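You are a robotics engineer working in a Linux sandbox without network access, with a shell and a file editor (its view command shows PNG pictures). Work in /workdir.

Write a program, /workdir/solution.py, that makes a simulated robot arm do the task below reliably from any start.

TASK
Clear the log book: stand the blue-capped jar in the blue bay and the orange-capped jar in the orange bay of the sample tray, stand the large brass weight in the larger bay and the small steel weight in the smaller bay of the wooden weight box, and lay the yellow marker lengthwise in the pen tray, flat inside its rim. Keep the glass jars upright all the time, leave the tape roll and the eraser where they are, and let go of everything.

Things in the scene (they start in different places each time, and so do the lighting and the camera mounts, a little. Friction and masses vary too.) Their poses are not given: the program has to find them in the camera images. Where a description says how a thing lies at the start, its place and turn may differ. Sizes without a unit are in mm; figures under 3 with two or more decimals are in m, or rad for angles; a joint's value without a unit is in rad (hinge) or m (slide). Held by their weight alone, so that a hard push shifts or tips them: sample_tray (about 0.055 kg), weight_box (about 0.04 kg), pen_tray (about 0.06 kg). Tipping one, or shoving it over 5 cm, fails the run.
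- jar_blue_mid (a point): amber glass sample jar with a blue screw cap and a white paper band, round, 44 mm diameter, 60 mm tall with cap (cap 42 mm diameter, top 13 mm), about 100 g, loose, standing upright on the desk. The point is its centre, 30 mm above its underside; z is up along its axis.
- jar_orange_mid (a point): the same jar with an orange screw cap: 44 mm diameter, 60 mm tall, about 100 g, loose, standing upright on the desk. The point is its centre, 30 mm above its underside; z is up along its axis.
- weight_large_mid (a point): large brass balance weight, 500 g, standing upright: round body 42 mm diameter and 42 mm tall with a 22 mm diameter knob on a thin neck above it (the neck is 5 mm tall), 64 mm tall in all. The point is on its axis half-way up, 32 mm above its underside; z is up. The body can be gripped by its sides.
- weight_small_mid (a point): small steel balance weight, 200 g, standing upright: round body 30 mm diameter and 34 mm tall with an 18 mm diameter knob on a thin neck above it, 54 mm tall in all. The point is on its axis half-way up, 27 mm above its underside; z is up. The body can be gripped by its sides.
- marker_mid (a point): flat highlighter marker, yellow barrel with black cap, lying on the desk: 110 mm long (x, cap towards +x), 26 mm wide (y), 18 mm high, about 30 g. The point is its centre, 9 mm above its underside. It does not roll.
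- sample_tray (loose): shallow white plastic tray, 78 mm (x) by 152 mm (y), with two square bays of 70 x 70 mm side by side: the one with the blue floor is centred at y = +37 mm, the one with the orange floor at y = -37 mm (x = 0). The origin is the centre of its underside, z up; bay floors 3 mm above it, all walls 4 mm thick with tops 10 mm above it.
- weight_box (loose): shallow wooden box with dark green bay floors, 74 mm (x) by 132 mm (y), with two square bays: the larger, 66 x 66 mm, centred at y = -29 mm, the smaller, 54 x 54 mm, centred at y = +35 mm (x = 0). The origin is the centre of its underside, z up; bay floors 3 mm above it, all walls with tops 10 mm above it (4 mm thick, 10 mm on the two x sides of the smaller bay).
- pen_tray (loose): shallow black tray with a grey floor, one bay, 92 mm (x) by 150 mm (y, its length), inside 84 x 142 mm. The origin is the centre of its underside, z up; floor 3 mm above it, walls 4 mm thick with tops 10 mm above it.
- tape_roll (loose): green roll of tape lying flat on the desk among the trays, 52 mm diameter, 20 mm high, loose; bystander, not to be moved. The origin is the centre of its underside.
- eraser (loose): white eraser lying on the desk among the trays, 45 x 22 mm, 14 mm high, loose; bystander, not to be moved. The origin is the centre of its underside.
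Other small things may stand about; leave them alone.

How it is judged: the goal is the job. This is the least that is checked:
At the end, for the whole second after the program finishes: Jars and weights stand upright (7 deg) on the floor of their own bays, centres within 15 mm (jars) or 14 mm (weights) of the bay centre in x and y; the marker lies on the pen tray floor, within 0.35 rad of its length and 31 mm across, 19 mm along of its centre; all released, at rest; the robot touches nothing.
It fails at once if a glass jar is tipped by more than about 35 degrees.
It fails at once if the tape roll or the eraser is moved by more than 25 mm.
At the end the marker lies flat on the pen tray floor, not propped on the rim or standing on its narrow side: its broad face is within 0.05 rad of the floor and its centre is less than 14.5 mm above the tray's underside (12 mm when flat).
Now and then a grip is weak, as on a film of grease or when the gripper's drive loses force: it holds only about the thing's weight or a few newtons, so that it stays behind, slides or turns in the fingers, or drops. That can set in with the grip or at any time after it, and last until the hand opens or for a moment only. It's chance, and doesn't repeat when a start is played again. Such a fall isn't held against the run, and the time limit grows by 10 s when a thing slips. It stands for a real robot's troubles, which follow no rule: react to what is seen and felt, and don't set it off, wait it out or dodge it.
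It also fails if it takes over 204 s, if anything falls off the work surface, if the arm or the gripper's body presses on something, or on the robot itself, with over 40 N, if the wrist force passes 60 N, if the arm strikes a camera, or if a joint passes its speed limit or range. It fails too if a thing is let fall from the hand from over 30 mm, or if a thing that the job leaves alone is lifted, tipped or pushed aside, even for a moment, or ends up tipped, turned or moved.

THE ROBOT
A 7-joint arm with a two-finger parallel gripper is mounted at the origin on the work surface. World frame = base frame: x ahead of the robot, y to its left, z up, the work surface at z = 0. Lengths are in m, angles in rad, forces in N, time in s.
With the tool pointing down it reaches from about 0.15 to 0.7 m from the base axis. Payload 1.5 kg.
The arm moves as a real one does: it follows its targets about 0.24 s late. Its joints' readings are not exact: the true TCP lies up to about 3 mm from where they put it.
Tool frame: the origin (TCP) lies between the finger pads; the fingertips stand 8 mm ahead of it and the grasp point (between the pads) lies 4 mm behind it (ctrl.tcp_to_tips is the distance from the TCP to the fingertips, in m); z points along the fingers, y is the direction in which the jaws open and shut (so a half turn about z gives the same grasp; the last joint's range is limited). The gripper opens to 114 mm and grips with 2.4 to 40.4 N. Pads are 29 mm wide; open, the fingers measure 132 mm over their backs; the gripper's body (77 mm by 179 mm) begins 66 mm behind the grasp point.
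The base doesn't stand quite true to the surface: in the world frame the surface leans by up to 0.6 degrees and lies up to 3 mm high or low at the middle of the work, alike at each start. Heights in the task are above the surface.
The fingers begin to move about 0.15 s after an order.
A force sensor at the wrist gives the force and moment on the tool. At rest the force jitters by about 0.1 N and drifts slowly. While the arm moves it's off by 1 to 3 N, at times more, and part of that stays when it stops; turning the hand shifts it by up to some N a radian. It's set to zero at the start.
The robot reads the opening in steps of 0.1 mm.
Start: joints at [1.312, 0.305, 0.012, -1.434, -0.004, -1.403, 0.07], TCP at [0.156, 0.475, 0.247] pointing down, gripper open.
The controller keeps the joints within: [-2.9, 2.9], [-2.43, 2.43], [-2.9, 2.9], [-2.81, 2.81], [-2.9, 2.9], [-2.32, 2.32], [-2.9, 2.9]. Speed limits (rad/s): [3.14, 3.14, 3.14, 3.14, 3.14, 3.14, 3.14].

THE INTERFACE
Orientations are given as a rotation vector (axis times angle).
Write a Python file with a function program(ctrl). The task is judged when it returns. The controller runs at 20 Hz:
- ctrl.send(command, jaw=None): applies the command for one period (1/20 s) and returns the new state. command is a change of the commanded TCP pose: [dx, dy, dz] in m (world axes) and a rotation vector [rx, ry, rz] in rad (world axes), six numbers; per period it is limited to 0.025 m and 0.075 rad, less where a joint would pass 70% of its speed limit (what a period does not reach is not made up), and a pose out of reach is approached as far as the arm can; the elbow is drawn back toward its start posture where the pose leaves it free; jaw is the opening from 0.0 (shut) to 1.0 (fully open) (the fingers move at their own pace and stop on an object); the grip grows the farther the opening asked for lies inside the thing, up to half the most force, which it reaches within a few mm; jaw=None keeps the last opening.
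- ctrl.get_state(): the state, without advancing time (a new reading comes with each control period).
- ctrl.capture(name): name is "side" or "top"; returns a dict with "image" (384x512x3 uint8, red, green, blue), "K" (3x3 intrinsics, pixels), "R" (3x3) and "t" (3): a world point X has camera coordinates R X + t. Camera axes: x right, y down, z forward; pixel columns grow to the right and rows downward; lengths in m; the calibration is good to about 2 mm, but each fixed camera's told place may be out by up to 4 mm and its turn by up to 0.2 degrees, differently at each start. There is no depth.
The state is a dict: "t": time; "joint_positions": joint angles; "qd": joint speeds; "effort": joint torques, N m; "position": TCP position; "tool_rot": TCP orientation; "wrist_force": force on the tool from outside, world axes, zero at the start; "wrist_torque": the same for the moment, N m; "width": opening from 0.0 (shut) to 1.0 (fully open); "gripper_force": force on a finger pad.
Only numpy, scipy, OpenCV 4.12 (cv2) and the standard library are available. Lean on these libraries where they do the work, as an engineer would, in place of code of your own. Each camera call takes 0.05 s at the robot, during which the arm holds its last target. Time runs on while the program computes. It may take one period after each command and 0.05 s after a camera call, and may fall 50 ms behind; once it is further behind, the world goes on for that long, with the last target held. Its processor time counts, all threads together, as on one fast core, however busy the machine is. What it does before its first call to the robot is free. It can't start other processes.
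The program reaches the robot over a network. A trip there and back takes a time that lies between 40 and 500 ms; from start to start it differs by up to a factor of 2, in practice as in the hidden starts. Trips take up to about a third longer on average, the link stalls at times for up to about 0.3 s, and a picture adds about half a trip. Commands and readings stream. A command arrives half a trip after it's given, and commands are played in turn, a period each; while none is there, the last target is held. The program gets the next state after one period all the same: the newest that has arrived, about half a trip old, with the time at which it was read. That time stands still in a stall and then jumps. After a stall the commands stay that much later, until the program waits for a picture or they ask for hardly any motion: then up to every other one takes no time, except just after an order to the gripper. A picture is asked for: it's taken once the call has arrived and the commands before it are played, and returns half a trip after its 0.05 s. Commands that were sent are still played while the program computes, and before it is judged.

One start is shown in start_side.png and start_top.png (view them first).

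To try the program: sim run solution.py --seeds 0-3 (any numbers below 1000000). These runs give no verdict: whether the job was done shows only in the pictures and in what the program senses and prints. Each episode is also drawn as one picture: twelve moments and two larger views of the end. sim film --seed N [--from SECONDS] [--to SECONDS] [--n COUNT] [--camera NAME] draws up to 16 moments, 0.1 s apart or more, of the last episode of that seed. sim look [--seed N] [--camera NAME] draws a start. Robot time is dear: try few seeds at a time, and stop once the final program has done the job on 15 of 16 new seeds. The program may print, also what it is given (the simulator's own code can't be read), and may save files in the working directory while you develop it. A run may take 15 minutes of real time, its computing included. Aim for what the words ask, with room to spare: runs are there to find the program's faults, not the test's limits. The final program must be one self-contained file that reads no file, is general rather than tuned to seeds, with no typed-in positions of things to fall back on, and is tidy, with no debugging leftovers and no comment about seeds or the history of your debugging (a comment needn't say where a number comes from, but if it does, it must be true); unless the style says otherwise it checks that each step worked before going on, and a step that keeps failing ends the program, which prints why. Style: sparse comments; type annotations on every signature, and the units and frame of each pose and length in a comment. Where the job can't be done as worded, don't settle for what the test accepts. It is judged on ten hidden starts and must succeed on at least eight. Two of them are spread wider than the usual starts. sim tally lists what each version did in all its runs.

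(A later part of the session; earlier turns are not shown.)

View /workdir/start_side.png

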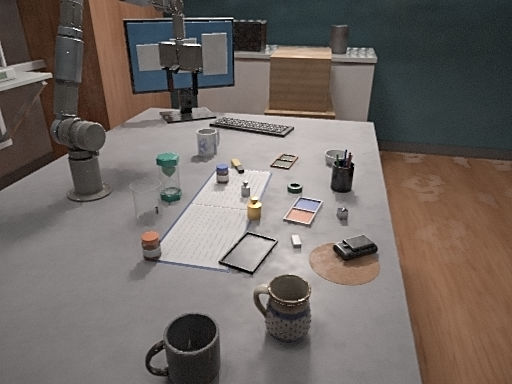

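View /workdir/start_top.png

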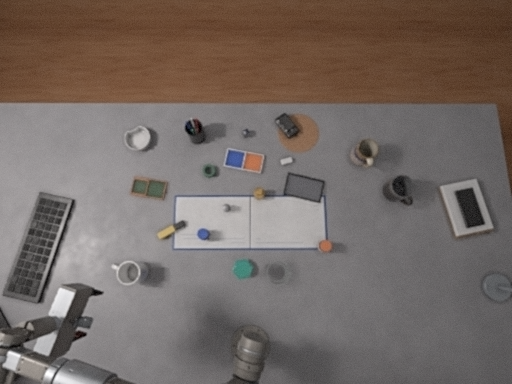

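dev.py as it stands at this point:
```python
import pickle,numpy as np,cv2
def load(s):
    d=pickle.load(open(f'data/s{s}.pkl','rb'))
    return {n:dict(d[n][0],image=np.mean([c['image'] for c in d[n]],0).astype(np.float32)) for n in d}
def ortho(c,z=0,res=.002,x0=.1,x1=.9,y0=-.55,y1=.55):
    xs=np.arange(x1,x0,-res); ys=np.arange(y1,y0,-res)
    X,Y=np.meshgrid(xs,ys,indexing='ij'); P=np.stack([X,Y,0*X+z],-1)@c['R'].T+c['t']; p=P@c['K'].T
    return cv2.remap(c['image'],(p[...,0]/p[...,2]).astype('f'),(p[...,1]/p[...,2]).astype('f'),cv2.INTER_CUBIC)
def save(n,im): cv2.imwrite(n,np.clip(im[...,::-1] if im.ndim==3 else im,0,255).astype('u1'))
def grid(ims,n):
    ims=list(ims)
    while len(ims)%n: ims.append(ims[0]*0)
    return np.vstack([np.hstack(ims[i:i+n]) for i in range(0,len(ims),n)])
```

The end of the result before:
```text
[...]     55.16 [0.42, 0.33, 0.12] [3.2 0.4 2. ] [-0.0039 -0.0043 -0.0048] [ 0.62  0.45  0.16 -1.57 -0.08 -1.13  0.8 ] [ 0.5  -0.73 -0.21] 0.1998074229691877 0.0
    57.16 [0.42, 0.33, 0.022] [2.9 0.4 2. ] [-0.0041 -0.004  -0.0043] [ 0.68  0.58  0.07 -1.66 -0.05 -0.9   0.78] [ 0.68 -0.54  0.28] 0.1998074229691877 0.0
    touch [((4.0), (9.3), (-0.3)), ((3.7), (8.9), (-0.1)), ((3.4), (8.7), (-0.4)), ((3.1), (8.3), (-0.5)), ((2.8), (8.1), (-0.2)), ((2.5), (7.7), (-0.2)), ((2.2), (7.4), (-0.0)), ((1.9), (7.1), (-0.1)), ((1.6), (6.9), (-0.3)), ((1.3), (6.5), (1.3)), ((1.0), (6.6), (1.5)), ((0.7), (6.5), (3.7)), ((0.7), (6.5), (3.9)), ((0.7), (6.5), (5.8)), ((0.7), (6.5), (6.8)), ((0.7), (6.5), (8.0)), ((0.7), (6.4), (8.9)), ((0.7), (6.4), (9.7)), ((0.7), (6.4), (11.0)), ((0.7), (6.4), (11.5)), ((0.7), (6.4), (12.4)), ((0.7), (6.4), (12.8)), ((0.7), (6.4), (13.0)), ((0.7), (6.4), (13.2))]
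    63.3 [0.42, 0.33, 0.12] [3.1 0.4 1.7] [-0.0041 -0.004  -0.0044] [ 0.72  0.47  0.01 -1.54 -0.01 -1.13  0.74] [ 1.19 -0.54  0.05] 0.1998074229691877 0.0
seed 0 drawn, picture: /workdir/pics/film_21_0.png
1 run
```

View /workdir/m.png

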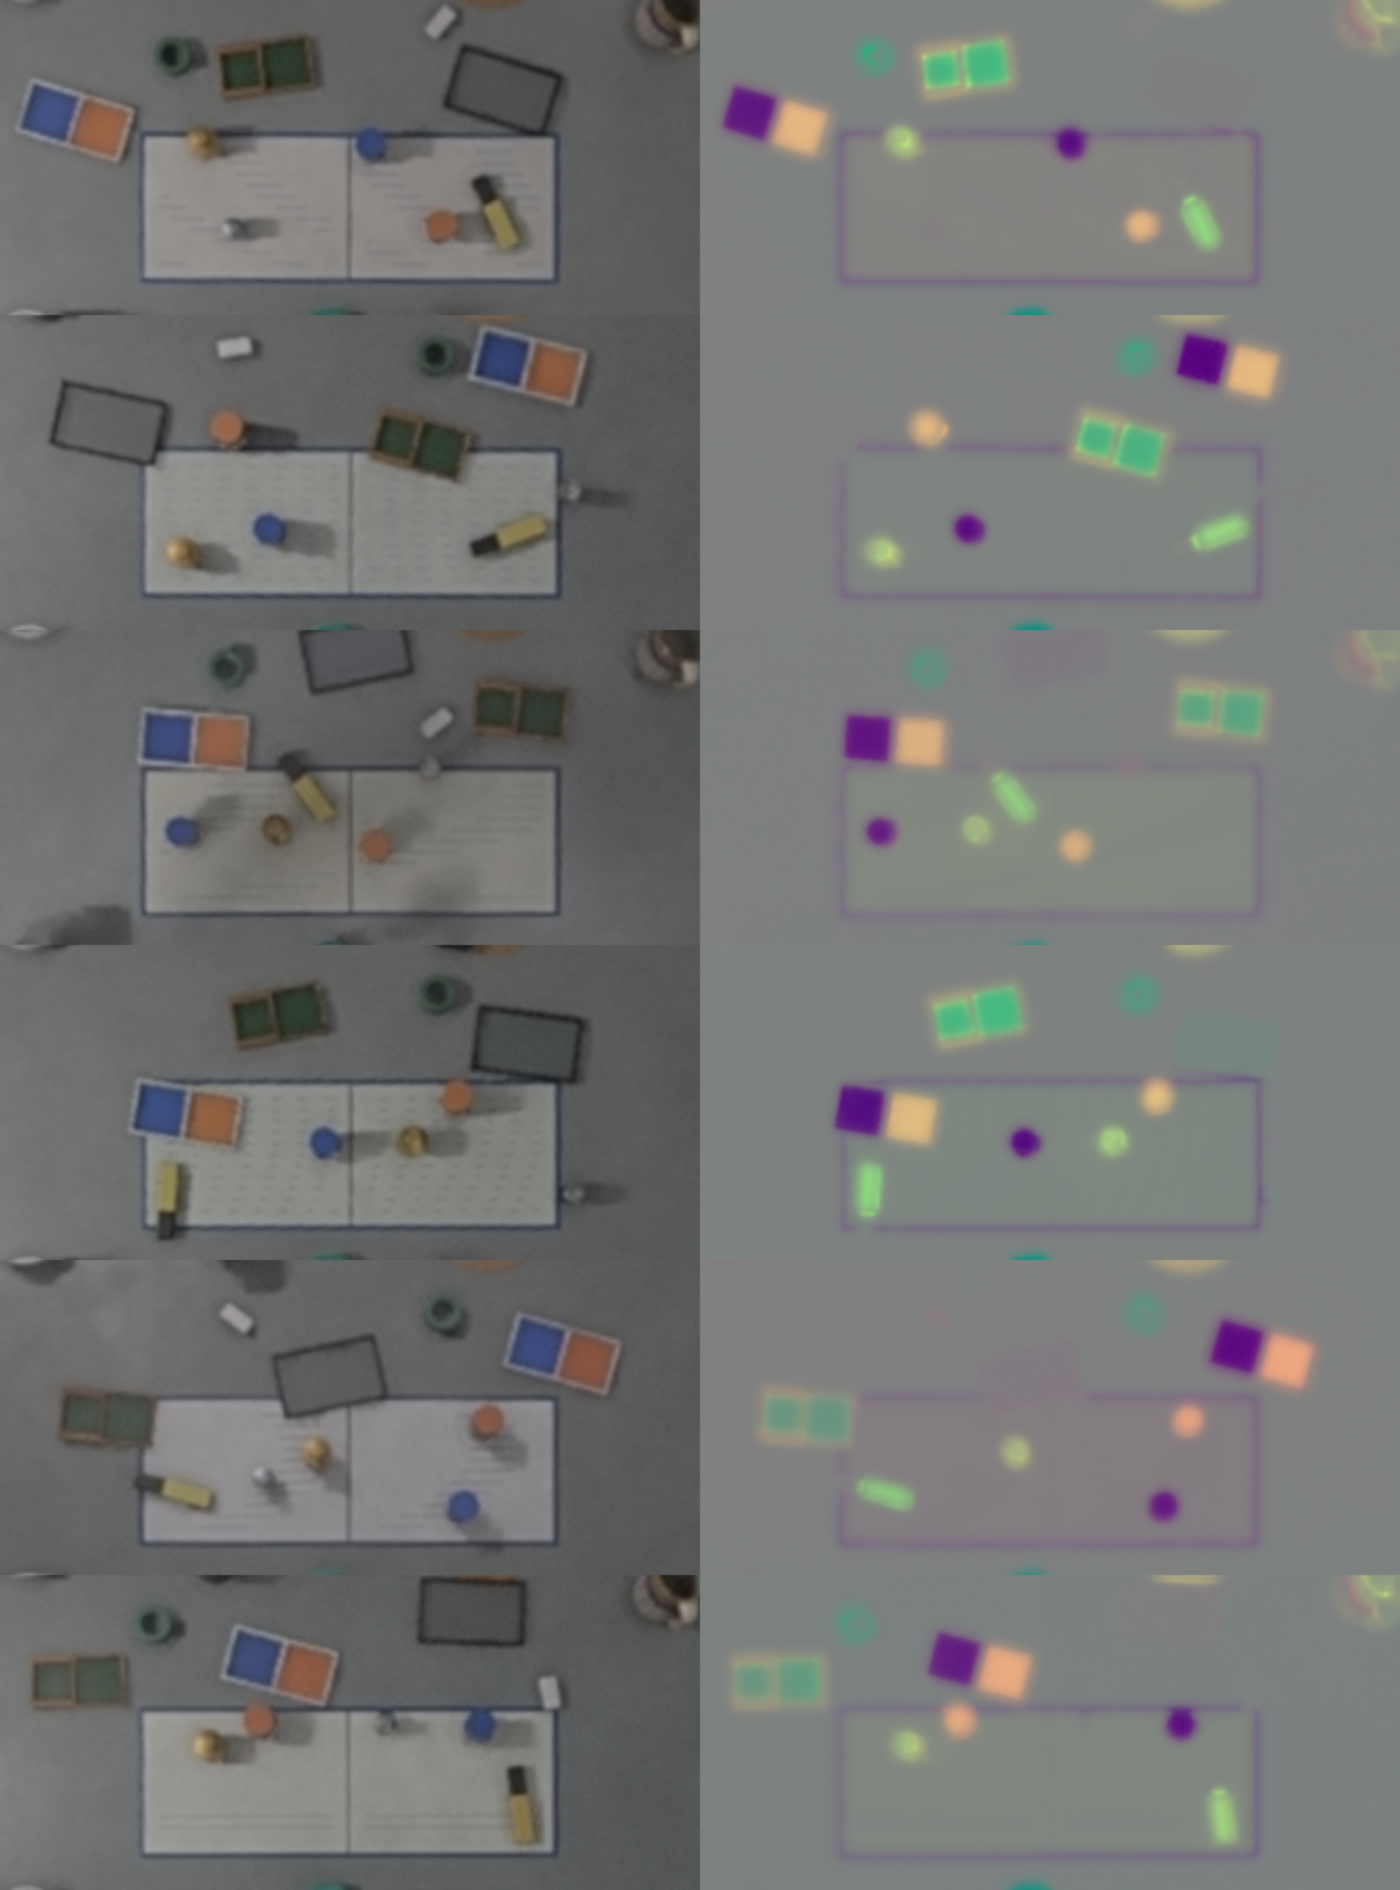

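```bash
cd /workdir; python3 -c "
from dev import *
L,p=pickle.load(open('data/probe.pkl','rb'))
save('m.png',grid([cv2.resize(q['side']['image'][60:260,130:330],None,fx=4,fy=4,interpolation=cv2.INTER_CUBIC) for q in p]+[cv2.resize(q['top']['image'][130:330,150:350],None,fx=4,fy=4,interpolation=cv2.INTER_CUBIC) for q in p],2))
F=np.array([s['wrist_force'] for c,s in L]); print(np.round(F[:200:3,2],1)); print([round(s['t'],2) for c,s in L[:30]]); print([np.round(s['position']*1000,1).tolist() for c,s in L[:14]])
print([round(s['width']*114,1) for c,s in L[58:100]])
d=load(0)
for n,px in (('hourglass top',(168.5,154.5)),):
  pass
c=d['side']
for P in ([.275,.025,0],[.275,.025,.14],[.275,.025,.16],[.26,-.105,0],[.26,-.105,.11],[.79,.2,0],[.79,.2,.1],[.79,.2,.16]):
  q=c['K']@(c['R']@P+c['t']); print(P,(q[:2]/q[2]-[110,120])*5)
for s in (0,6,15,17,18):
  c=load(s)['top']; n=c['image']/np.median(ortho(c),(0,1)); 
"
```

View /workdir/m.png

```text
[ 0.   0.1 -0.1  0.3 -0.7 -0.   0.1 -0.5 -0.  -0.3 -1.   0.8 -0.7 -0.1
 -0.2  0.  -0.6 -0.5 -0.1 -0.1 -0.2 -0.2 -0.1 -0.1 -0.2 -0.2  0.2 -0.2
 -0.2 -0.7 -0.6  0.  -0.1 -0.  -0.7 -0.6  0.3  0.4  0.5  0.1  0.2  0.2
 -0.  -0.1 -0.4  0.1 -0.1 -0.1  0.1 -0.2 -0.1 -0.4 -0.1 -0.2 -0.2 -0.3
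  0.1  0.1 -0.3  0.1  0.2  0.1 -0.1  0.3  0.2  0.1  0.3]
[0.0, 0.0, 0.06, 0.11, 0.16, 0.2, 0.26, 0.31, 0.35, 0.41, 0.46, 0.51, 0.55, 0.61, 0.65, 0.7, 0.76, 0.81, 0.85, 0.91, 0.96, 1.01, 1.06, 1.11, 1.16, 1.2, 1.26, 1.3, 1.36, 1.41]
[[152.6, 474.6, 244.5], [152.6, 474.6, 244.5], [152.6, 474.6, 244.5], [152.6, 474.6, 244.5], [152.6, 474.6, 244.5], [152.6, 474.6, 244.6], [152.6, 474.6, 244.6], [152.7, 474.5, 244.9], [153.0, 474.4, 245.2], [155.1, 473.6, 245.9], [157.8, 471.9, 246.1], [160.9, 469.6, 245.9], [163.8, 467.2, 245.7], [168.7, 463.2, 245.3]]
[114.0, 114.0, 114.0, 114.0, 114.0, 114.0, 114.0, 114.0, 114.0, 114.0, 111.5, 107.0, 101.8, 97.2, 90.7, 85.0, 79.4, 73.7, 70.3, 69.2, 68.7, 68.4, 68.4, 68.4, 68.4, 68.4, 68.4, 68.4, 68.4, 68.4, 68.4, 68.4, 68.4, 68.4, 68.4, 68.4, 68.4, 68.4, 68.4, 68.4, 68.4, 68.4]
[0.275, 0.025, 0] [306.78298008 373.43816823]
[0.275, 0.025, 0.14] [288.29688307 166.18157819]
[0.275, 0.025, 0.16] [285.50322309 134.86050269]
[0.26, -0.105, 0] [194.83944601 463.97615098]
[0.26, -0.105, 0.11] [174.14015422 289.96298016]
[0.79, 0.2, 0] [1126.93968864  338.52001667]
[0.79, 0.2, 0.1] [1142.10995935  199.05429551]
[0.79, 0.2, 0.16] [1151.710562    110.79252361]
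```

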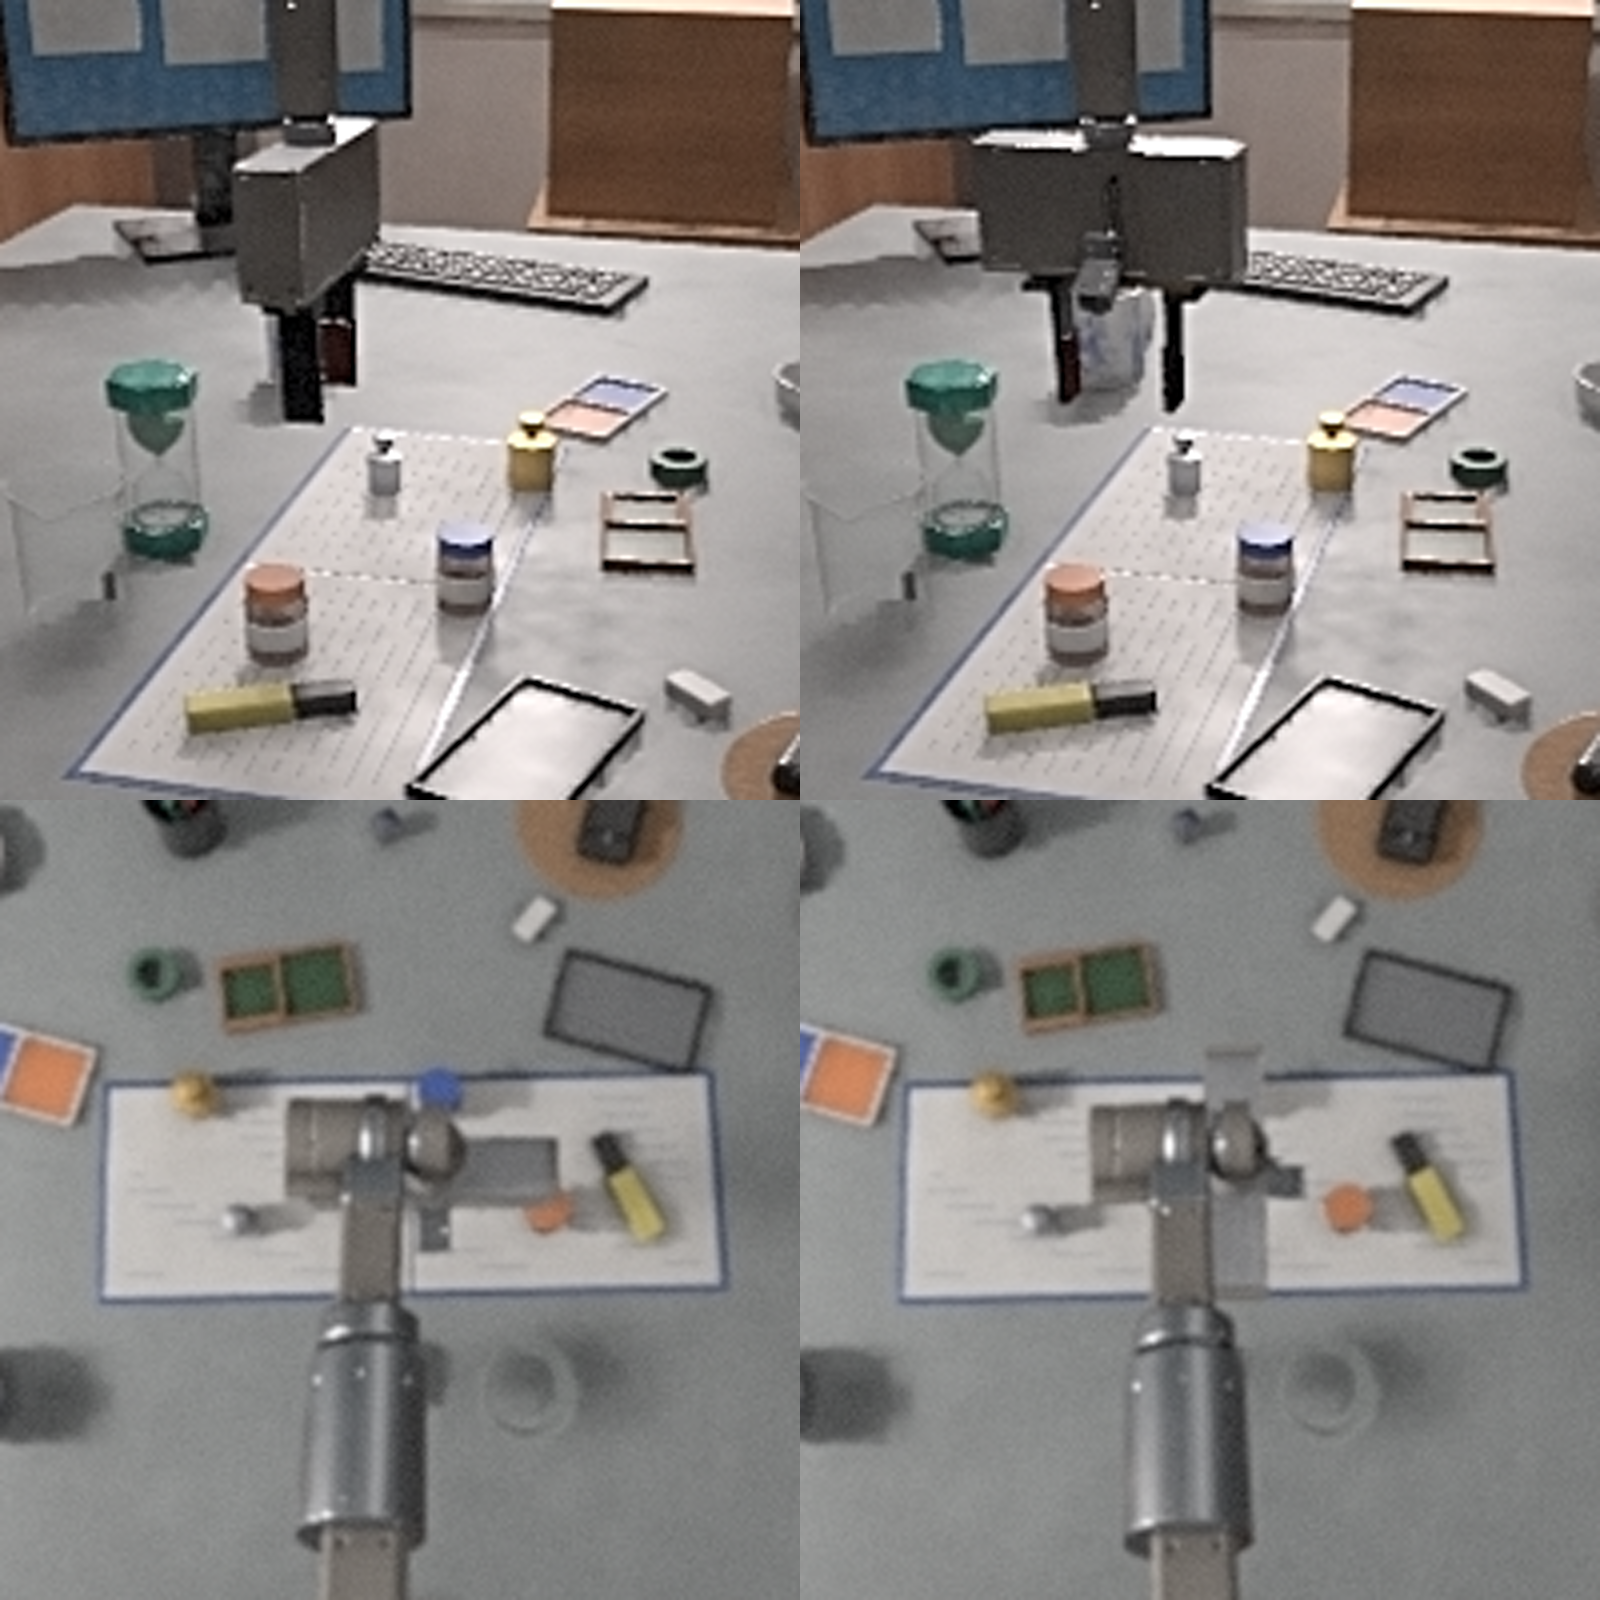

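```bash
cd /workdir; cat > vision.py <<'E'
"""Clear the log book: put two jars, two weights and a marker into their trays.

Lengths are in m, angles in rad, forces in N, times in s. A "pose" is (x, y, yaw) in
the world frame; heights are above the desk unless they are called world z.
"""
from __future__ import annotations

from dataclasses import dataclass, field
from itertools import product
from typing import Any, Callable

import cv2
import numpy as np
from scipy.optimize import minimize_scalar
from scipy.sparse import coo_matrix
from scipy.sparse.csgraph import dijkstra
from scipy.spatial.transform import Rotation

Array = np.ndarray
Score = Callable[[Array], Array]  # (N, 3) poses -> (N,) scores
Patch = tuple[str, float, Array]  # image map, weight, (M, 3) points in the thing's frame

DESK_PLANE = np.array([0.0, 0.0038, -0.003])  # world z of the desk = this . (x, y, 1)
FLOOR, RIM = 0.003, 0.010  # heights of all bay floors and walls


@dataclass(frozen=True)
class Item:
    """A thing to put away; lengths in its own frame, heights above its underside."""
    tray: str
    bay_y: float  # centre of its bay along the tray's y axis
    width: float  # across the gripped sides
    height: float
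    tips: float  # fingertip height while it is gripped
    weight: float  # N
    drums: tuple[tuple[float, float, float], ...] = ()  # radius, bottom, top


JAR = ((0.022, 0.0, 0.045), (0.021, 0.047, 0.060))
ITEMS = {
    "marker": Item("pen tray", 0.0, 0.026, 0.018, 0.004, 0.3),
    "blue jar": Item("sample tray", 0.037, 0.044, 0.060, 0.022, 1.0, JAR),
    "orange jar": Item("sample tray", -0.037, 0.044, 0.060, 0.022, 1.0, JAR),
    "brass weight": Item("weight box", -0.029, 0.042, 0.064, 0.018, 4.9,
                         ((0.021, 0.0, 0.042), (0.011, 0.047, 0.064))),
    "steel weight": Item("weight box", 0.035, 0.030, 0.054, 0.015, 2.0,
                         ((0.015, 0.0, 0.034), (0.009, 0.039, 0.054))),
}
TRAYS = {"sample tray": (0.078, 0.152), "weight box": (0.074, 0.132),
         "pen tray": (0.092, 0.150)}  # outer x and y sizes


class Failure(Exception):
    """A step that could not be done."""


# ---------------------------------------------------------------- geometry

def wrap(angle: Array | float, period: float = 2 * np.pi) -> Array | float:
    return (angle + period / 2) % period - period / 2


def heading(yaw: float) -> Array:
    return np.array([np.cos(yaw), np.sin(yaw)])


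def desk_z(xy: Array) -> Array:
    """World z of the desk under world points (..., 2)."""
    return xy @ DESK_PLANE[:2] + DESK_PLANE[2]


def to_world(poses: Array, points: Array) -> Array:
    """(M, 3) points of a thing standing at (N, 3) poses -> (N, M, 3) world points."""
    cos, sin = np.cos(poses[:, 2:]), np.sin(poses[:, 2:])
    x, y, z = points.T
    return np.stack([poses[:, :1] + cos * x - sin * y, poses[:, 1:2] + sin * x + cos * y,
                     desk_z(poses[:, :2])[:, None] + z], -1)


def plate(sx: float, sy: float, z: float, cx: float = 0.0, cy: float = 0.0) -> Array:
    """Points that fill a level sx by sy rectangle centred at (cx, cy, z)."""
    xs, ys = (np.linspace(-s / 2, s / 2, int(np.ceil(s / 0.007)) + 1) for s in (sx, sy))
    return np.array([(cx + x, cy + y, z) for x in xs for y in ys])


def frame(sx: float, sy: float, z: float, cx: float = 0.0, cy: float = 0.0) -> Array:
    """Points on the border of that rectangle."""
    points = plate(sx, sy, z, cx, cy)
    return points[(np.abs(points[:, :2] - (cx, cy)) / (sx, sy)).max(1) > 0.499]


def rings(z: float, *radii: float) -> Array:
    """Points on level circles about the z axis."""
    return np.array([(*(r * heading(a)), z) for r in radii for a in np.arange(16) * np.pi / 8])


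def bay_centre(name: str, tray: Array) -> Array:
    """World (x, y) of an item's bay in a tray at the given pose."""
    return tray[:2] + ITEMS[name].bay_y * heading(tray[2] + np.pi / 2)


def gap_to_box(xy: Array, pose: Array, size: tuple[float, float]) -> Array:
    """Signed distance of world points (..., 2) from a rectangle at a pose."""
    axes = np.stack([heading(pose[2]), heading(pose[2] + np.pi / 2)], 1)
    out = np.abs((xy - pose[:2]) @ axes) - np.array(size) / 2
    return np.linalg.norm(np.maximum(out, 0), axis=-1) + np.minimum(out.max(-1), 0)


CELL = 0.004
GRID = np.stack(np.meshgrid(np.arange(0.16, 0.90, CELL), np.arange(-0.60, 0.60, CELL),
                            indexing="ij"), -1)  # world (x, y) of the desk's cells
RADIUS = np.linalg.norm(GRID, axis=-1)
WORK_AREA = (GRID[..., 0] > 0.27) & (RADIUS > 0.33) & (RADIUS < 0.76)


# ---------------------------------------------------------------- vision

def ramp(value: Array, low: float, high: float) -> Array:
    return np.clip((value - low) / (high - low), 0, 1).astype(np.float32)


class View:
    """A camera's averaged pictures, turned into maps of colours and edge directions."""

    def __init__(self, shots: list[dict[str, Array]]) -> None:
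        self.k, self.rot, self.t = (shots[0][key] for key in ("K", "R", "t"))
        self.centre = -self.rot.T @ self.t  # world
        self.shift = np.zeros(2)  # pixels, added to every projection
        image = np.mean([shot["image"] for shot in shots], 0).astype(np.float32)
        u, v = self.project(np.c_[GRID[WORK_AREA], desk_z(GRID[WORK_AREA])]).astype(int).T
        image /= np.median(image[v.clip(0, image.shape[0] - 1), u.clip(0, image.shape[1] - 1)], 0)
        self.maps = {**self.colour_maps(image), "edges": self.edge_map(image)}

    @staticmethod
    def colour_maps(image: Array) -> dict[str, Array]:
        grey = image.mean(2)
        red, green, blue = np.moveaxis(image, 2, 0) / (grey + 0.02)
        hue = np.arctan2(green - blue, red - green)
        chroma = np.hypot(green - blue, red - green)

        def tint(centre: float, reach: float, full: float) -> Array:
            return ramp(-np.abs(wrap(hue - centre)), -reach, -reach / 2) * ramp(chroma, 0.06, full)

        closed = cv2.morphologyEx(grey, cv2.MORPH_CLOSE, np.ones((5, 5), np.uint8))
        return {"blue": tint(-1.75, 0.7, 0.6), "orange": tint(0.42, 0.45, 0.6),
                "yellow": tint(1.22, 0.7, 0.5), "green": tint(2.4, 0.9, 0.25),
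                "wood": tint(0.7, 0.8, 0.3), "teal": tint(3.05, 0.5, 0.4),
                "coloured": ramp(chroma, 0.12, 0.4), "dark": ramp(-grey, -1.0, -0.4),
                "black": ramp(-grey, -0.55, -0.4),
                "line": ramp(1 - grey / (closed + 0.02), 0.05, 0.6) * ramp(-chroma, -0.3, -0.15)}

    @staticmethod
    def edge_map(image: Array) -> Array:
        """Doubled-angle gradient direction, with a length that saturates with contrast."""
        gx, gy = (cv2.Scharr(image, cv2.CV_32F, dx, 1 - dx, scale=1 / 32) for dx in (1, 0))
        tensor = np.dstack([(gx * gx - gy * gy).mean(2), (2 * gx * gy).mean(2)])
        size = np.sqrt(np.linalg.norm(tensor, axis=2, keepdims=True)) + 1e-6
        return tensor / (size * (size + 0.06))

    def project(self, points: Array) -> Array:
        """World points (..., 3) -> pixels (..., 2)."""
        rays = points @ (self.k @ self.rot).T + self.k @ self.t
        return rays[..., :2] / rays[..., 2:] + self.shift

    def sample(self, name: str, pixels: Array) -> Array:
        return cv2.remap(self.maps[name], pixels.astype(np.float32), None, cv2.INTER_LINEAR)

    def colour_score(self, patches: list[Patch], poses: Array) -> Array:
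        return sum(weight * self.sample(name, self.project(to_world(poses, points))).mean(1)
                   for name, weight, points in patches)

    def outline_score(self, outline: Array, poses: Array) -> Array:
        """How well edges follow a round thing's outline, (2, M, 3) with x to the camera."""
        towards = self.centre[:2] - poses[:, :2]
        facing = np.c_[poses[:, :2], np.arctan2(towards[:, 1], towards[:, 0])]
        start, end = (self.project(to_world(facing, points)) for points in outline)
        du, dv = np.moveaxis(end - start, -1, 0)
        edges = self.sample("edges", start)
        along = edges[..., 0] * (du * du - dv * dv) + edges[..., 1] * 2 * du * dv
        return (-along / (du * du + dv * dv)).mean(1)


def arc(radius: float, z: float, first: float, last: float, count: int) -> Array:
    """Outline (2, count, 3) on a level circle: points, and points a little further along."""
    return np.array([[(*(radius * heading(a + step)), z) for a in np.linspace(first, last, count)]
                     for step in (0.0, 0.01)])


def flanks(radius: float, low: float, high: float, count: int) -> Array:
    """Outline (2, 2 count, 3) on the two upright sides of a drum."""
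    return np.array([[(0.0, y, z + step) for y in (-radius, radius)
                      for z in np.linspace(low, high, count)] for step in (0.0, 0.001)])


def outlines(item: Item) -> tuple[Array, Array]:
    """A round item's outline from above and from the side."""
    (body, _, shoulder), (head, neck, top) = item.drums
    radius, z = (head, top) if head > 0.9 * body else (body, shoulder)
    side = [flanks(body, 0.004, shoulder - 0.002, 7), flanks(head, neck + 0.003, top - 0.003, 3),
            arc(body, 0.0, -1.0, 1.0, 6), arc(head, top, np.pi - 0.9, np.pi + 0.9, 4)]
    return arc(radius, z, 0.0, 2 * np.pi * 23 / 24, 24), np.concatenate(side, 1)


def round_patches(colour: str, z: float) -> list[Patch]:
    return [(colour, 1.0, rings(z, 0.008, 0.017)), (colour, -1.0, rings(z, 0.027))]


OUTLINES = {name: outlines(item) for name, item in ITEMS.items() if item.drums}
LOOKS: dict[str, list[Patch]] = {  # the first patch is the thing's most telling colour
    "sample tray": [("blue", 0.5, plate(0.064, 0.064, FLOOR, cy=0.037)),
                    ("orange", 0.5, plate(0.064, 0.064, FLOOR, cy=-0.037)),
                    ("blue", -0.3, frame(0.076, 0.076, RIM, cy=0.037)),
                    ("orange", -0.3, frame(0.076, 0.076, RIM, cy=-0.037))],
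    "weight box": [("green", 0.3, plate(0.058, 0.058, FLOOR, cy=-0.029)),
                   ("green", 0.2, plate(0.046, 0.046, FLOOR, cy=0.035)),
                   ("wood", 0.3, frame(0.070, 0.070, RIM, cy=-0.029)),
                   ("wood", 0.3, frame(0.064, 0.058, RIM, cy=0.035))],
    "pen tray": [("line", 1.5, frame(0.088, 0.146, RIM)),
                 ("line", -1.0, frame(0.068, 0.126, RIM))],
    "marker": [("yellow", 0.8, plate(0.066, 0.018, 0.018, cx=-0.018)),
               ("dark", 0.4, plate(0.028, 0.018, 0.018, cx=0.037)),
               ("yellow", -0.6, frame(0.084, 0.036, 0.018, cx=-0.018)),
               ("dark", -0.2, frame(0.046, 0.036, 0.018, cx=0.037))],
    "blue jar": round_patches("blue", 0.060),
    "orange jar": round_patches("orange", 0.060),
    "brass weight": round_patches("yellow", 0.042),
    "steel weight": [("coloured", -0.5, rings(0.034, 0.006))],
    "tape roll": [("green", 1.0, rings(0.020, 0.015, 0.021)), ("green", -1.0, rings(0.020, 0.034))],
}


def refine(score: Score, pose: Array, step: float, turn: float) -> tuple[Array, float]:
    """Climb to the best pose nearby on ever finer grids; turn = 0 keeps the yaw."""
    ticks = (-2, -1, 0, 1, 2)
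    offsets = np.array(list(product(ticks, ticks, ticks if turn else (0,)))) * (step, step, turn)
    for level in (1, 1, 2, 4, 8):
        poses = pose + offsets / level
        scores = score(poses)
        pose = poses[scores.argmax()]
    return pose, float(scores.max())


def search(score: Score, cells: Array, turns: int) -> tuple[Array, float]:
    """The best pose, and its score, over world (x, y) cells and so many yaws."""
    if not len(cells):
        return np.zeros(3), -np.inf
    found = []
    for yaw in np.arange(turns) * 2 * np.pi / turns:
        poses = np.c_[cells, np.full(len(cells), yaw)]
        scores = score(poses)
        found += [(scores[i], poses[i]) for i in np.argsort(-scores)[:3]]
    found.sort(key=lambda entry: -entry[0])
    turn = np.pi / turns / 2 if turns > 1 else 0.0
    return max((refine(score, pose, 0.002, turn) for _, pose in found[:3]), key=lambda r: r[1])


class Sight:
    """One look at the desk through both cameras."""

    def __init__(self, top: View, side: View) -> None:
        self.top, self.side = top, side

    def by_colour(self, name: str, area: Array) -> tuple[Array, float]:
        patches = LOOKS[name]

        def score(poses: Array) -> Array:
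            return self.top.colour_score(patches, poses)

        is_round = name in OUTLINES or name == "tape roll"
        if name == "pen tray":
            return search(score, GRID[::2, ::2][area[::2, ::2] & self.beside("line", 0.044)[::2, ::2]], 40)
        near = self.beside(patches[0][0], 0.008 if name not in ("sample tray",) else 0.012)
        return search(score, GRID[area & near], 1 if is_round else 24)

    def plan_view(self, colour: str, z: float) -> Array:
        """A map of the top camera on GRID, for things at height z."""
        return self.top.sample(colour, self.top.project(np.dstack([GRID, desk_z(GRID) + z])))

    def beside(self, colour: str, reach: float) -> Array:
        size = 2 * round(reach / CELL) + 1
        return cv2.dilate(self.plan_view(colour, 0.02), np.ones((size, size), np.uint8)) > 0.35

    def by_outline(self, name: str, area: Array) -> tuple[Array, float]:
        above, side = OUTLINES[name]

        def score(poses: Array) -> Array:
            return ((self.top.outline_score(above, poses) + self.side.outline_score(side, poses)) / 2
                    + self.top.colour_score(LOOKS[name][:1], poses) * 0.3)

        return search(score, GRID[area], 1)

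    def align(self, poses: dict[str, Array]) -> None:
        """Shift the side view so that it agrees with the top view on these round things."""
        def score(shifts: Array) -> Array:
            scores = []
            for self.side.shift in shifts[:, :2]:
                scores.append(sum(self.side.outline_score(OUTLINES[name][1], pose[None])[0]
                                  for name, pose in poses.items()))
            return np.array(scores)

        shifts = np.array(list(product(range(-6, 7), range(-5, 6), (0,))), float)
        self.side.shift = refine(score, shifts[score(shifts).argmax()], 0.5, 0.0)[0][:2]
E
cat > t1.py <<'E'
from dev import *
from vision import *
import time,sys
crops=[];full=[]
for s in range(20):
    d=pickle.load(open(f'data/s{s}.pkl','rb')); t0=time.process_time()
    S=Sight(View(d['top']),View(d['side'])); P={};sc={};tm=[]
    area=WORK_AREA.copy()
    for n in LOOKS:
        if n=='steel weight': continue
        P[n],sc[n]=S.by_colour(n,area); tm.append(time.process_time()-t0)
        if n in TRAYS: area&=gap_to_box(GRID,P[n],TRAYS[n])>0
        elif n=='marker': area&=gap_to_box(GRID,P[n],(.11,.026))>0.012
        else: area&=np.linalg.norm(GRID-P[n][:2],axis=-1)>.034
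    rd=['blue jar','orange jar','brass weight']
    S.align({n:P[n] for n in rd})
    df=[]
    for n in rd:
        p,q=S.by_outline(n,np.linalg.norm(GRID-P[n][:2],axis=-1)<.01); df.append((np.round((p-P[n])[:2]*1000,1).tolist(),round(q,2)))
    n='steel weight'; P[n],sc[n]=S.by_outline(n,area); tm.append(time.process_time()-t0)
    p2,s2=S.by_outline(n,area&(np.linalg.norm(GRID-P[n][:2],axis=-1)>.03))
    print(s,np.round(list(sc.values()),2),'2nd',round(s2,2),np.round(p2[:2],2),np.round(S.side.shift,1),df,round(tm[-1],1))
    L=load(s)
    row=[]
    for v,k,o in((S.top,'top',0),(S.side,'side',1)):
        im=cv2.resize(L[k]['image'],None,fx=6,fy=6,interpolation=cv2.INTER_CUBIC)
        for n in P:
            p=P[n].copy()
            if n in OUTLINES:
                pts=OUTLINES[n][o][0]; w=v.centre[:2]-p[:2]; p[2]=np.arctan2(w[1],w[0])
            elif n in TRAYS: pts=frame(TRAYS[n][0]-.004,TRAYS[n][1]-.004,RIM)
            elif n=='marker': pts=frame(.11,.026,.018)
            else: pts=rings(.02,.026)
            for u in v.project(to_world(p[None],pts))[0]: cv2.circle(im,tuple(np.round(u*6+2.5).astype(int)),1,(255,0,0),-1)
        c=v.project(np.r_[P['steel weight'][:2],.03])*6
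        row.append(cv2.getRectSubPix(im,(170,170),tuple(c)))
        if k=='top': full.append(cv2.getRectSubPix(im,(1600,620),tuple(v.project(np.array([.55,0,0]))*6)))
    crops.append(np.hstack(row))
print(np.round(tm,2))
save('m.png',grid(crops,4)); save('t.png',grid([full[i] for i in (6,15,17)],1))
E
OMP_NUM_THREADS=1 python3 t1.py
```

View /workdir/m.png

View /workdir/t.png

```text
0 [0.64 0.6  0.88 0.73 0.71 0.64 0.57 0.71 0.35] 2nd 0.26 [0.27 0.43] [-1.1 -0.4] [([-1.0, -0.8], 0.73), ([-0.7, 2.0], 0.79), ([0.0, 0.8], 0.5)] 1.4
1 [0.65 0.57 0.45 0.69 0.64 0.35 0.59 0.73 0.46] 2nd 0.33 [ 0.53 -0.27] [2.8 1.6] [([-1.8, 0.5], 0.73), ([9.3, -12.3], 0.52), ([0.5, 0.8], 0.68)] 1.3
2 [0.69 0.56 0.85 0.75 0.73 0.55 0.58 0.73 0.34] 2nd 0.34 [ 0.5  -0.31] [ 1.3 -1. ] [([-0.5, 0.0], 0.79), ([1.0, 4.5], 0.69), ([-1.0, 2.0], 0.55)] 1.3
3 [0.69 0.48 0.8  0.77 0.64 0.66 0.59 0.78 0.32] 2nd 0.27 [0.28 0.43] [1.3 0.9] [([0.2, -1.5], 0.67), ([0.2, 0.3], 0.75), ([-0.3, 0.0], 0.68)] 1.8
4 [0.68 0.52 0.72 0.71 0.6  0.69 0.6  0.71 0.33] 2nd 0.27 [0.28 0.44] [-0.4 -0.1] [([-1.0, 1.0], 0.7), ([1.3, -1.0], 0.79), ([0.2, 0.5], 0.74)] 1.8
5 [0.61 0.51 0.78 0.72 0.68 0.68 0.6  0.82 0.48] 2nd 0.29 [0.65 0.17] [ 0.1 -0.6] [([-3.0, 1.5], 0.73), ([-1.0, 0.3], 0.77), ([0.8, 1.0], 0.69)] 1.6
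6 [0.6  0.45 0.77 0.61 0.58 0.54 0.42 0.48 0.32] 2nd 0.23 [0.28 0.5 ] [ 1.9 -0.4] [([-0.7, -1.0], 0.75), ([0.2, -1.0], 0.73), ([0.5, 0.5], 0.71)] 1.6
7 [0.67 0.54 0.85 0.73 0.74 0.64 0.56 0.7  0.34] 2nd 0.26 [0.28 0.43] [-0.2 -0.8] [([-0.2, 0.0], 0.83), ([0.2, 0.0], 0.68), ([0.2, 0.0], 0.64)] 1.6
8 [0.69 0.51 0.89 0.74 0.69 0.6  0.58 0.75 0.25] 2nd 0.24 [0.49 0.11] [ 0.6 -0.2] [([0.2, -0.5], 0.82), ([-0.7, -0.8], 0.72), ([0.3, 0.8], 0.59)] 1.7
9 [0.55 0.54 0.75 0.7  0.72 0.61 0.54 0.73 0.29] 2nd 0.25 [ 0.5  -0.01] [-2.4 -0.4] [([-0.5, 0.0], 0.9), ([0.5, 1.0], 0.73), ([0.3, -1.3], 0.77)] 1.5
10 [0.6  0.49 0.68 0.71 0.6  0.57 0.46 0.63 0.34] 2nd 0.27 [0.28 0.44] [-0.8 -1.3] [([-0.7, 0.3], 0.78), ([0.3, 2.0], 0.69), ([-0.3, -0.3], 0.56)] 1.5
11 [0.75 0.51 0.45 0.74 0.75 0.68 0.58 0.63 0.39] 2nd 0.29 [0.26 0.43] [ 2.  -1.1] [([-0.5, 0.2], 0.76), ([1.8, 1.5], 0.66), ([-0.2, 0.0], 0.8)] 1.7
12 [0.63 0.57 0.85 0.75 0.68 0.62 0.57 0.7  0.41] 2nd 0.29 [0.29 0.41] [-0.4 -0.5] [([-2.7, 0.5], 0.75), ([0.0, 3.5], 0.67), ([0.3, -2.5], 0.61)] 1.6
13 [0.54 0.38 0.68 0.65 0.62 0.55 0.54 0.6  0.33] 2nd 0.26 [ 0.37 -0.26] [-2.5 -0.4] [([-0.8, 1.0], 0.84), ([1.2, 1.3], 0.82), ([-2.7, -0.8], 0.69)] 1.6
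14 [0.69 0.37 0.37 0.7  0.8  0.64 0.58 0.53 0.3 ] 2nd 0.24 [ 0.53 -0.27] [0.5 1.2] [([-1.0, 0.5], 0.98), ([0.7, 1.3], 0.78), ([0.2, 0.5], 0.67)] 1.7
15 [0.67 0.23 0.56 0.56 0.63 0.62 0.45 0.41 0.27] 2nd 0.26 [0.41 0.1 ] [0.6 0.6] [([-1.3, 1.0], 0.84), ([0.7, -0.8], 0.8), ([-0.3, 2.0], 0.62)] 1.4
16 [0.69 0.57 0.87 0.74 0.77 0.7  0.61 0.57 0.37] 2nd 0.3 [0.28 0.43] [ 1.9 -0.1] [([-0.8, -1.3], 0.87), ([0.0, -2.8], 0.72), ([0.2, 0.3], 0.62)] 1.8
17 [0.65 0.36 0.58 0.69 0.54 0.62 0.48 0.42 0.27] 2nd 0.26 [0.45 0.2 ] [0.6 1.1] [([0.2, -0.8], 0.55), ([-1.3, 1.0], 0.75), ([0.8, 2.0], 0.56)] 1.5
18 [0.72 0.4  0.86 0.74 0.79 0.6  0.62 0.75 0.48] 2nd 0.26 [0.29 0.43] [ 0.4 -1.4] [([0.7, -0.5], 0.9), ([0.0, 1.0], 0.74), ([-0.5, 1.0], 0.63)] 1.6
19 [0.61 0.28 0.69 0.75 0.68 0.59 0.47 0.48 0.3 ] 2nd 0.25 [ 0.59 -0.28] [-1.4  0.7] [([-2.5, 0.8], 0.75), ([1.0, 1.5], 0.61), ([1.5, 4.5], 0.42)] 1.5
[0.35 0.52 1.15 1.22 1.23 1.24 1.24 1.25 1.52]
```

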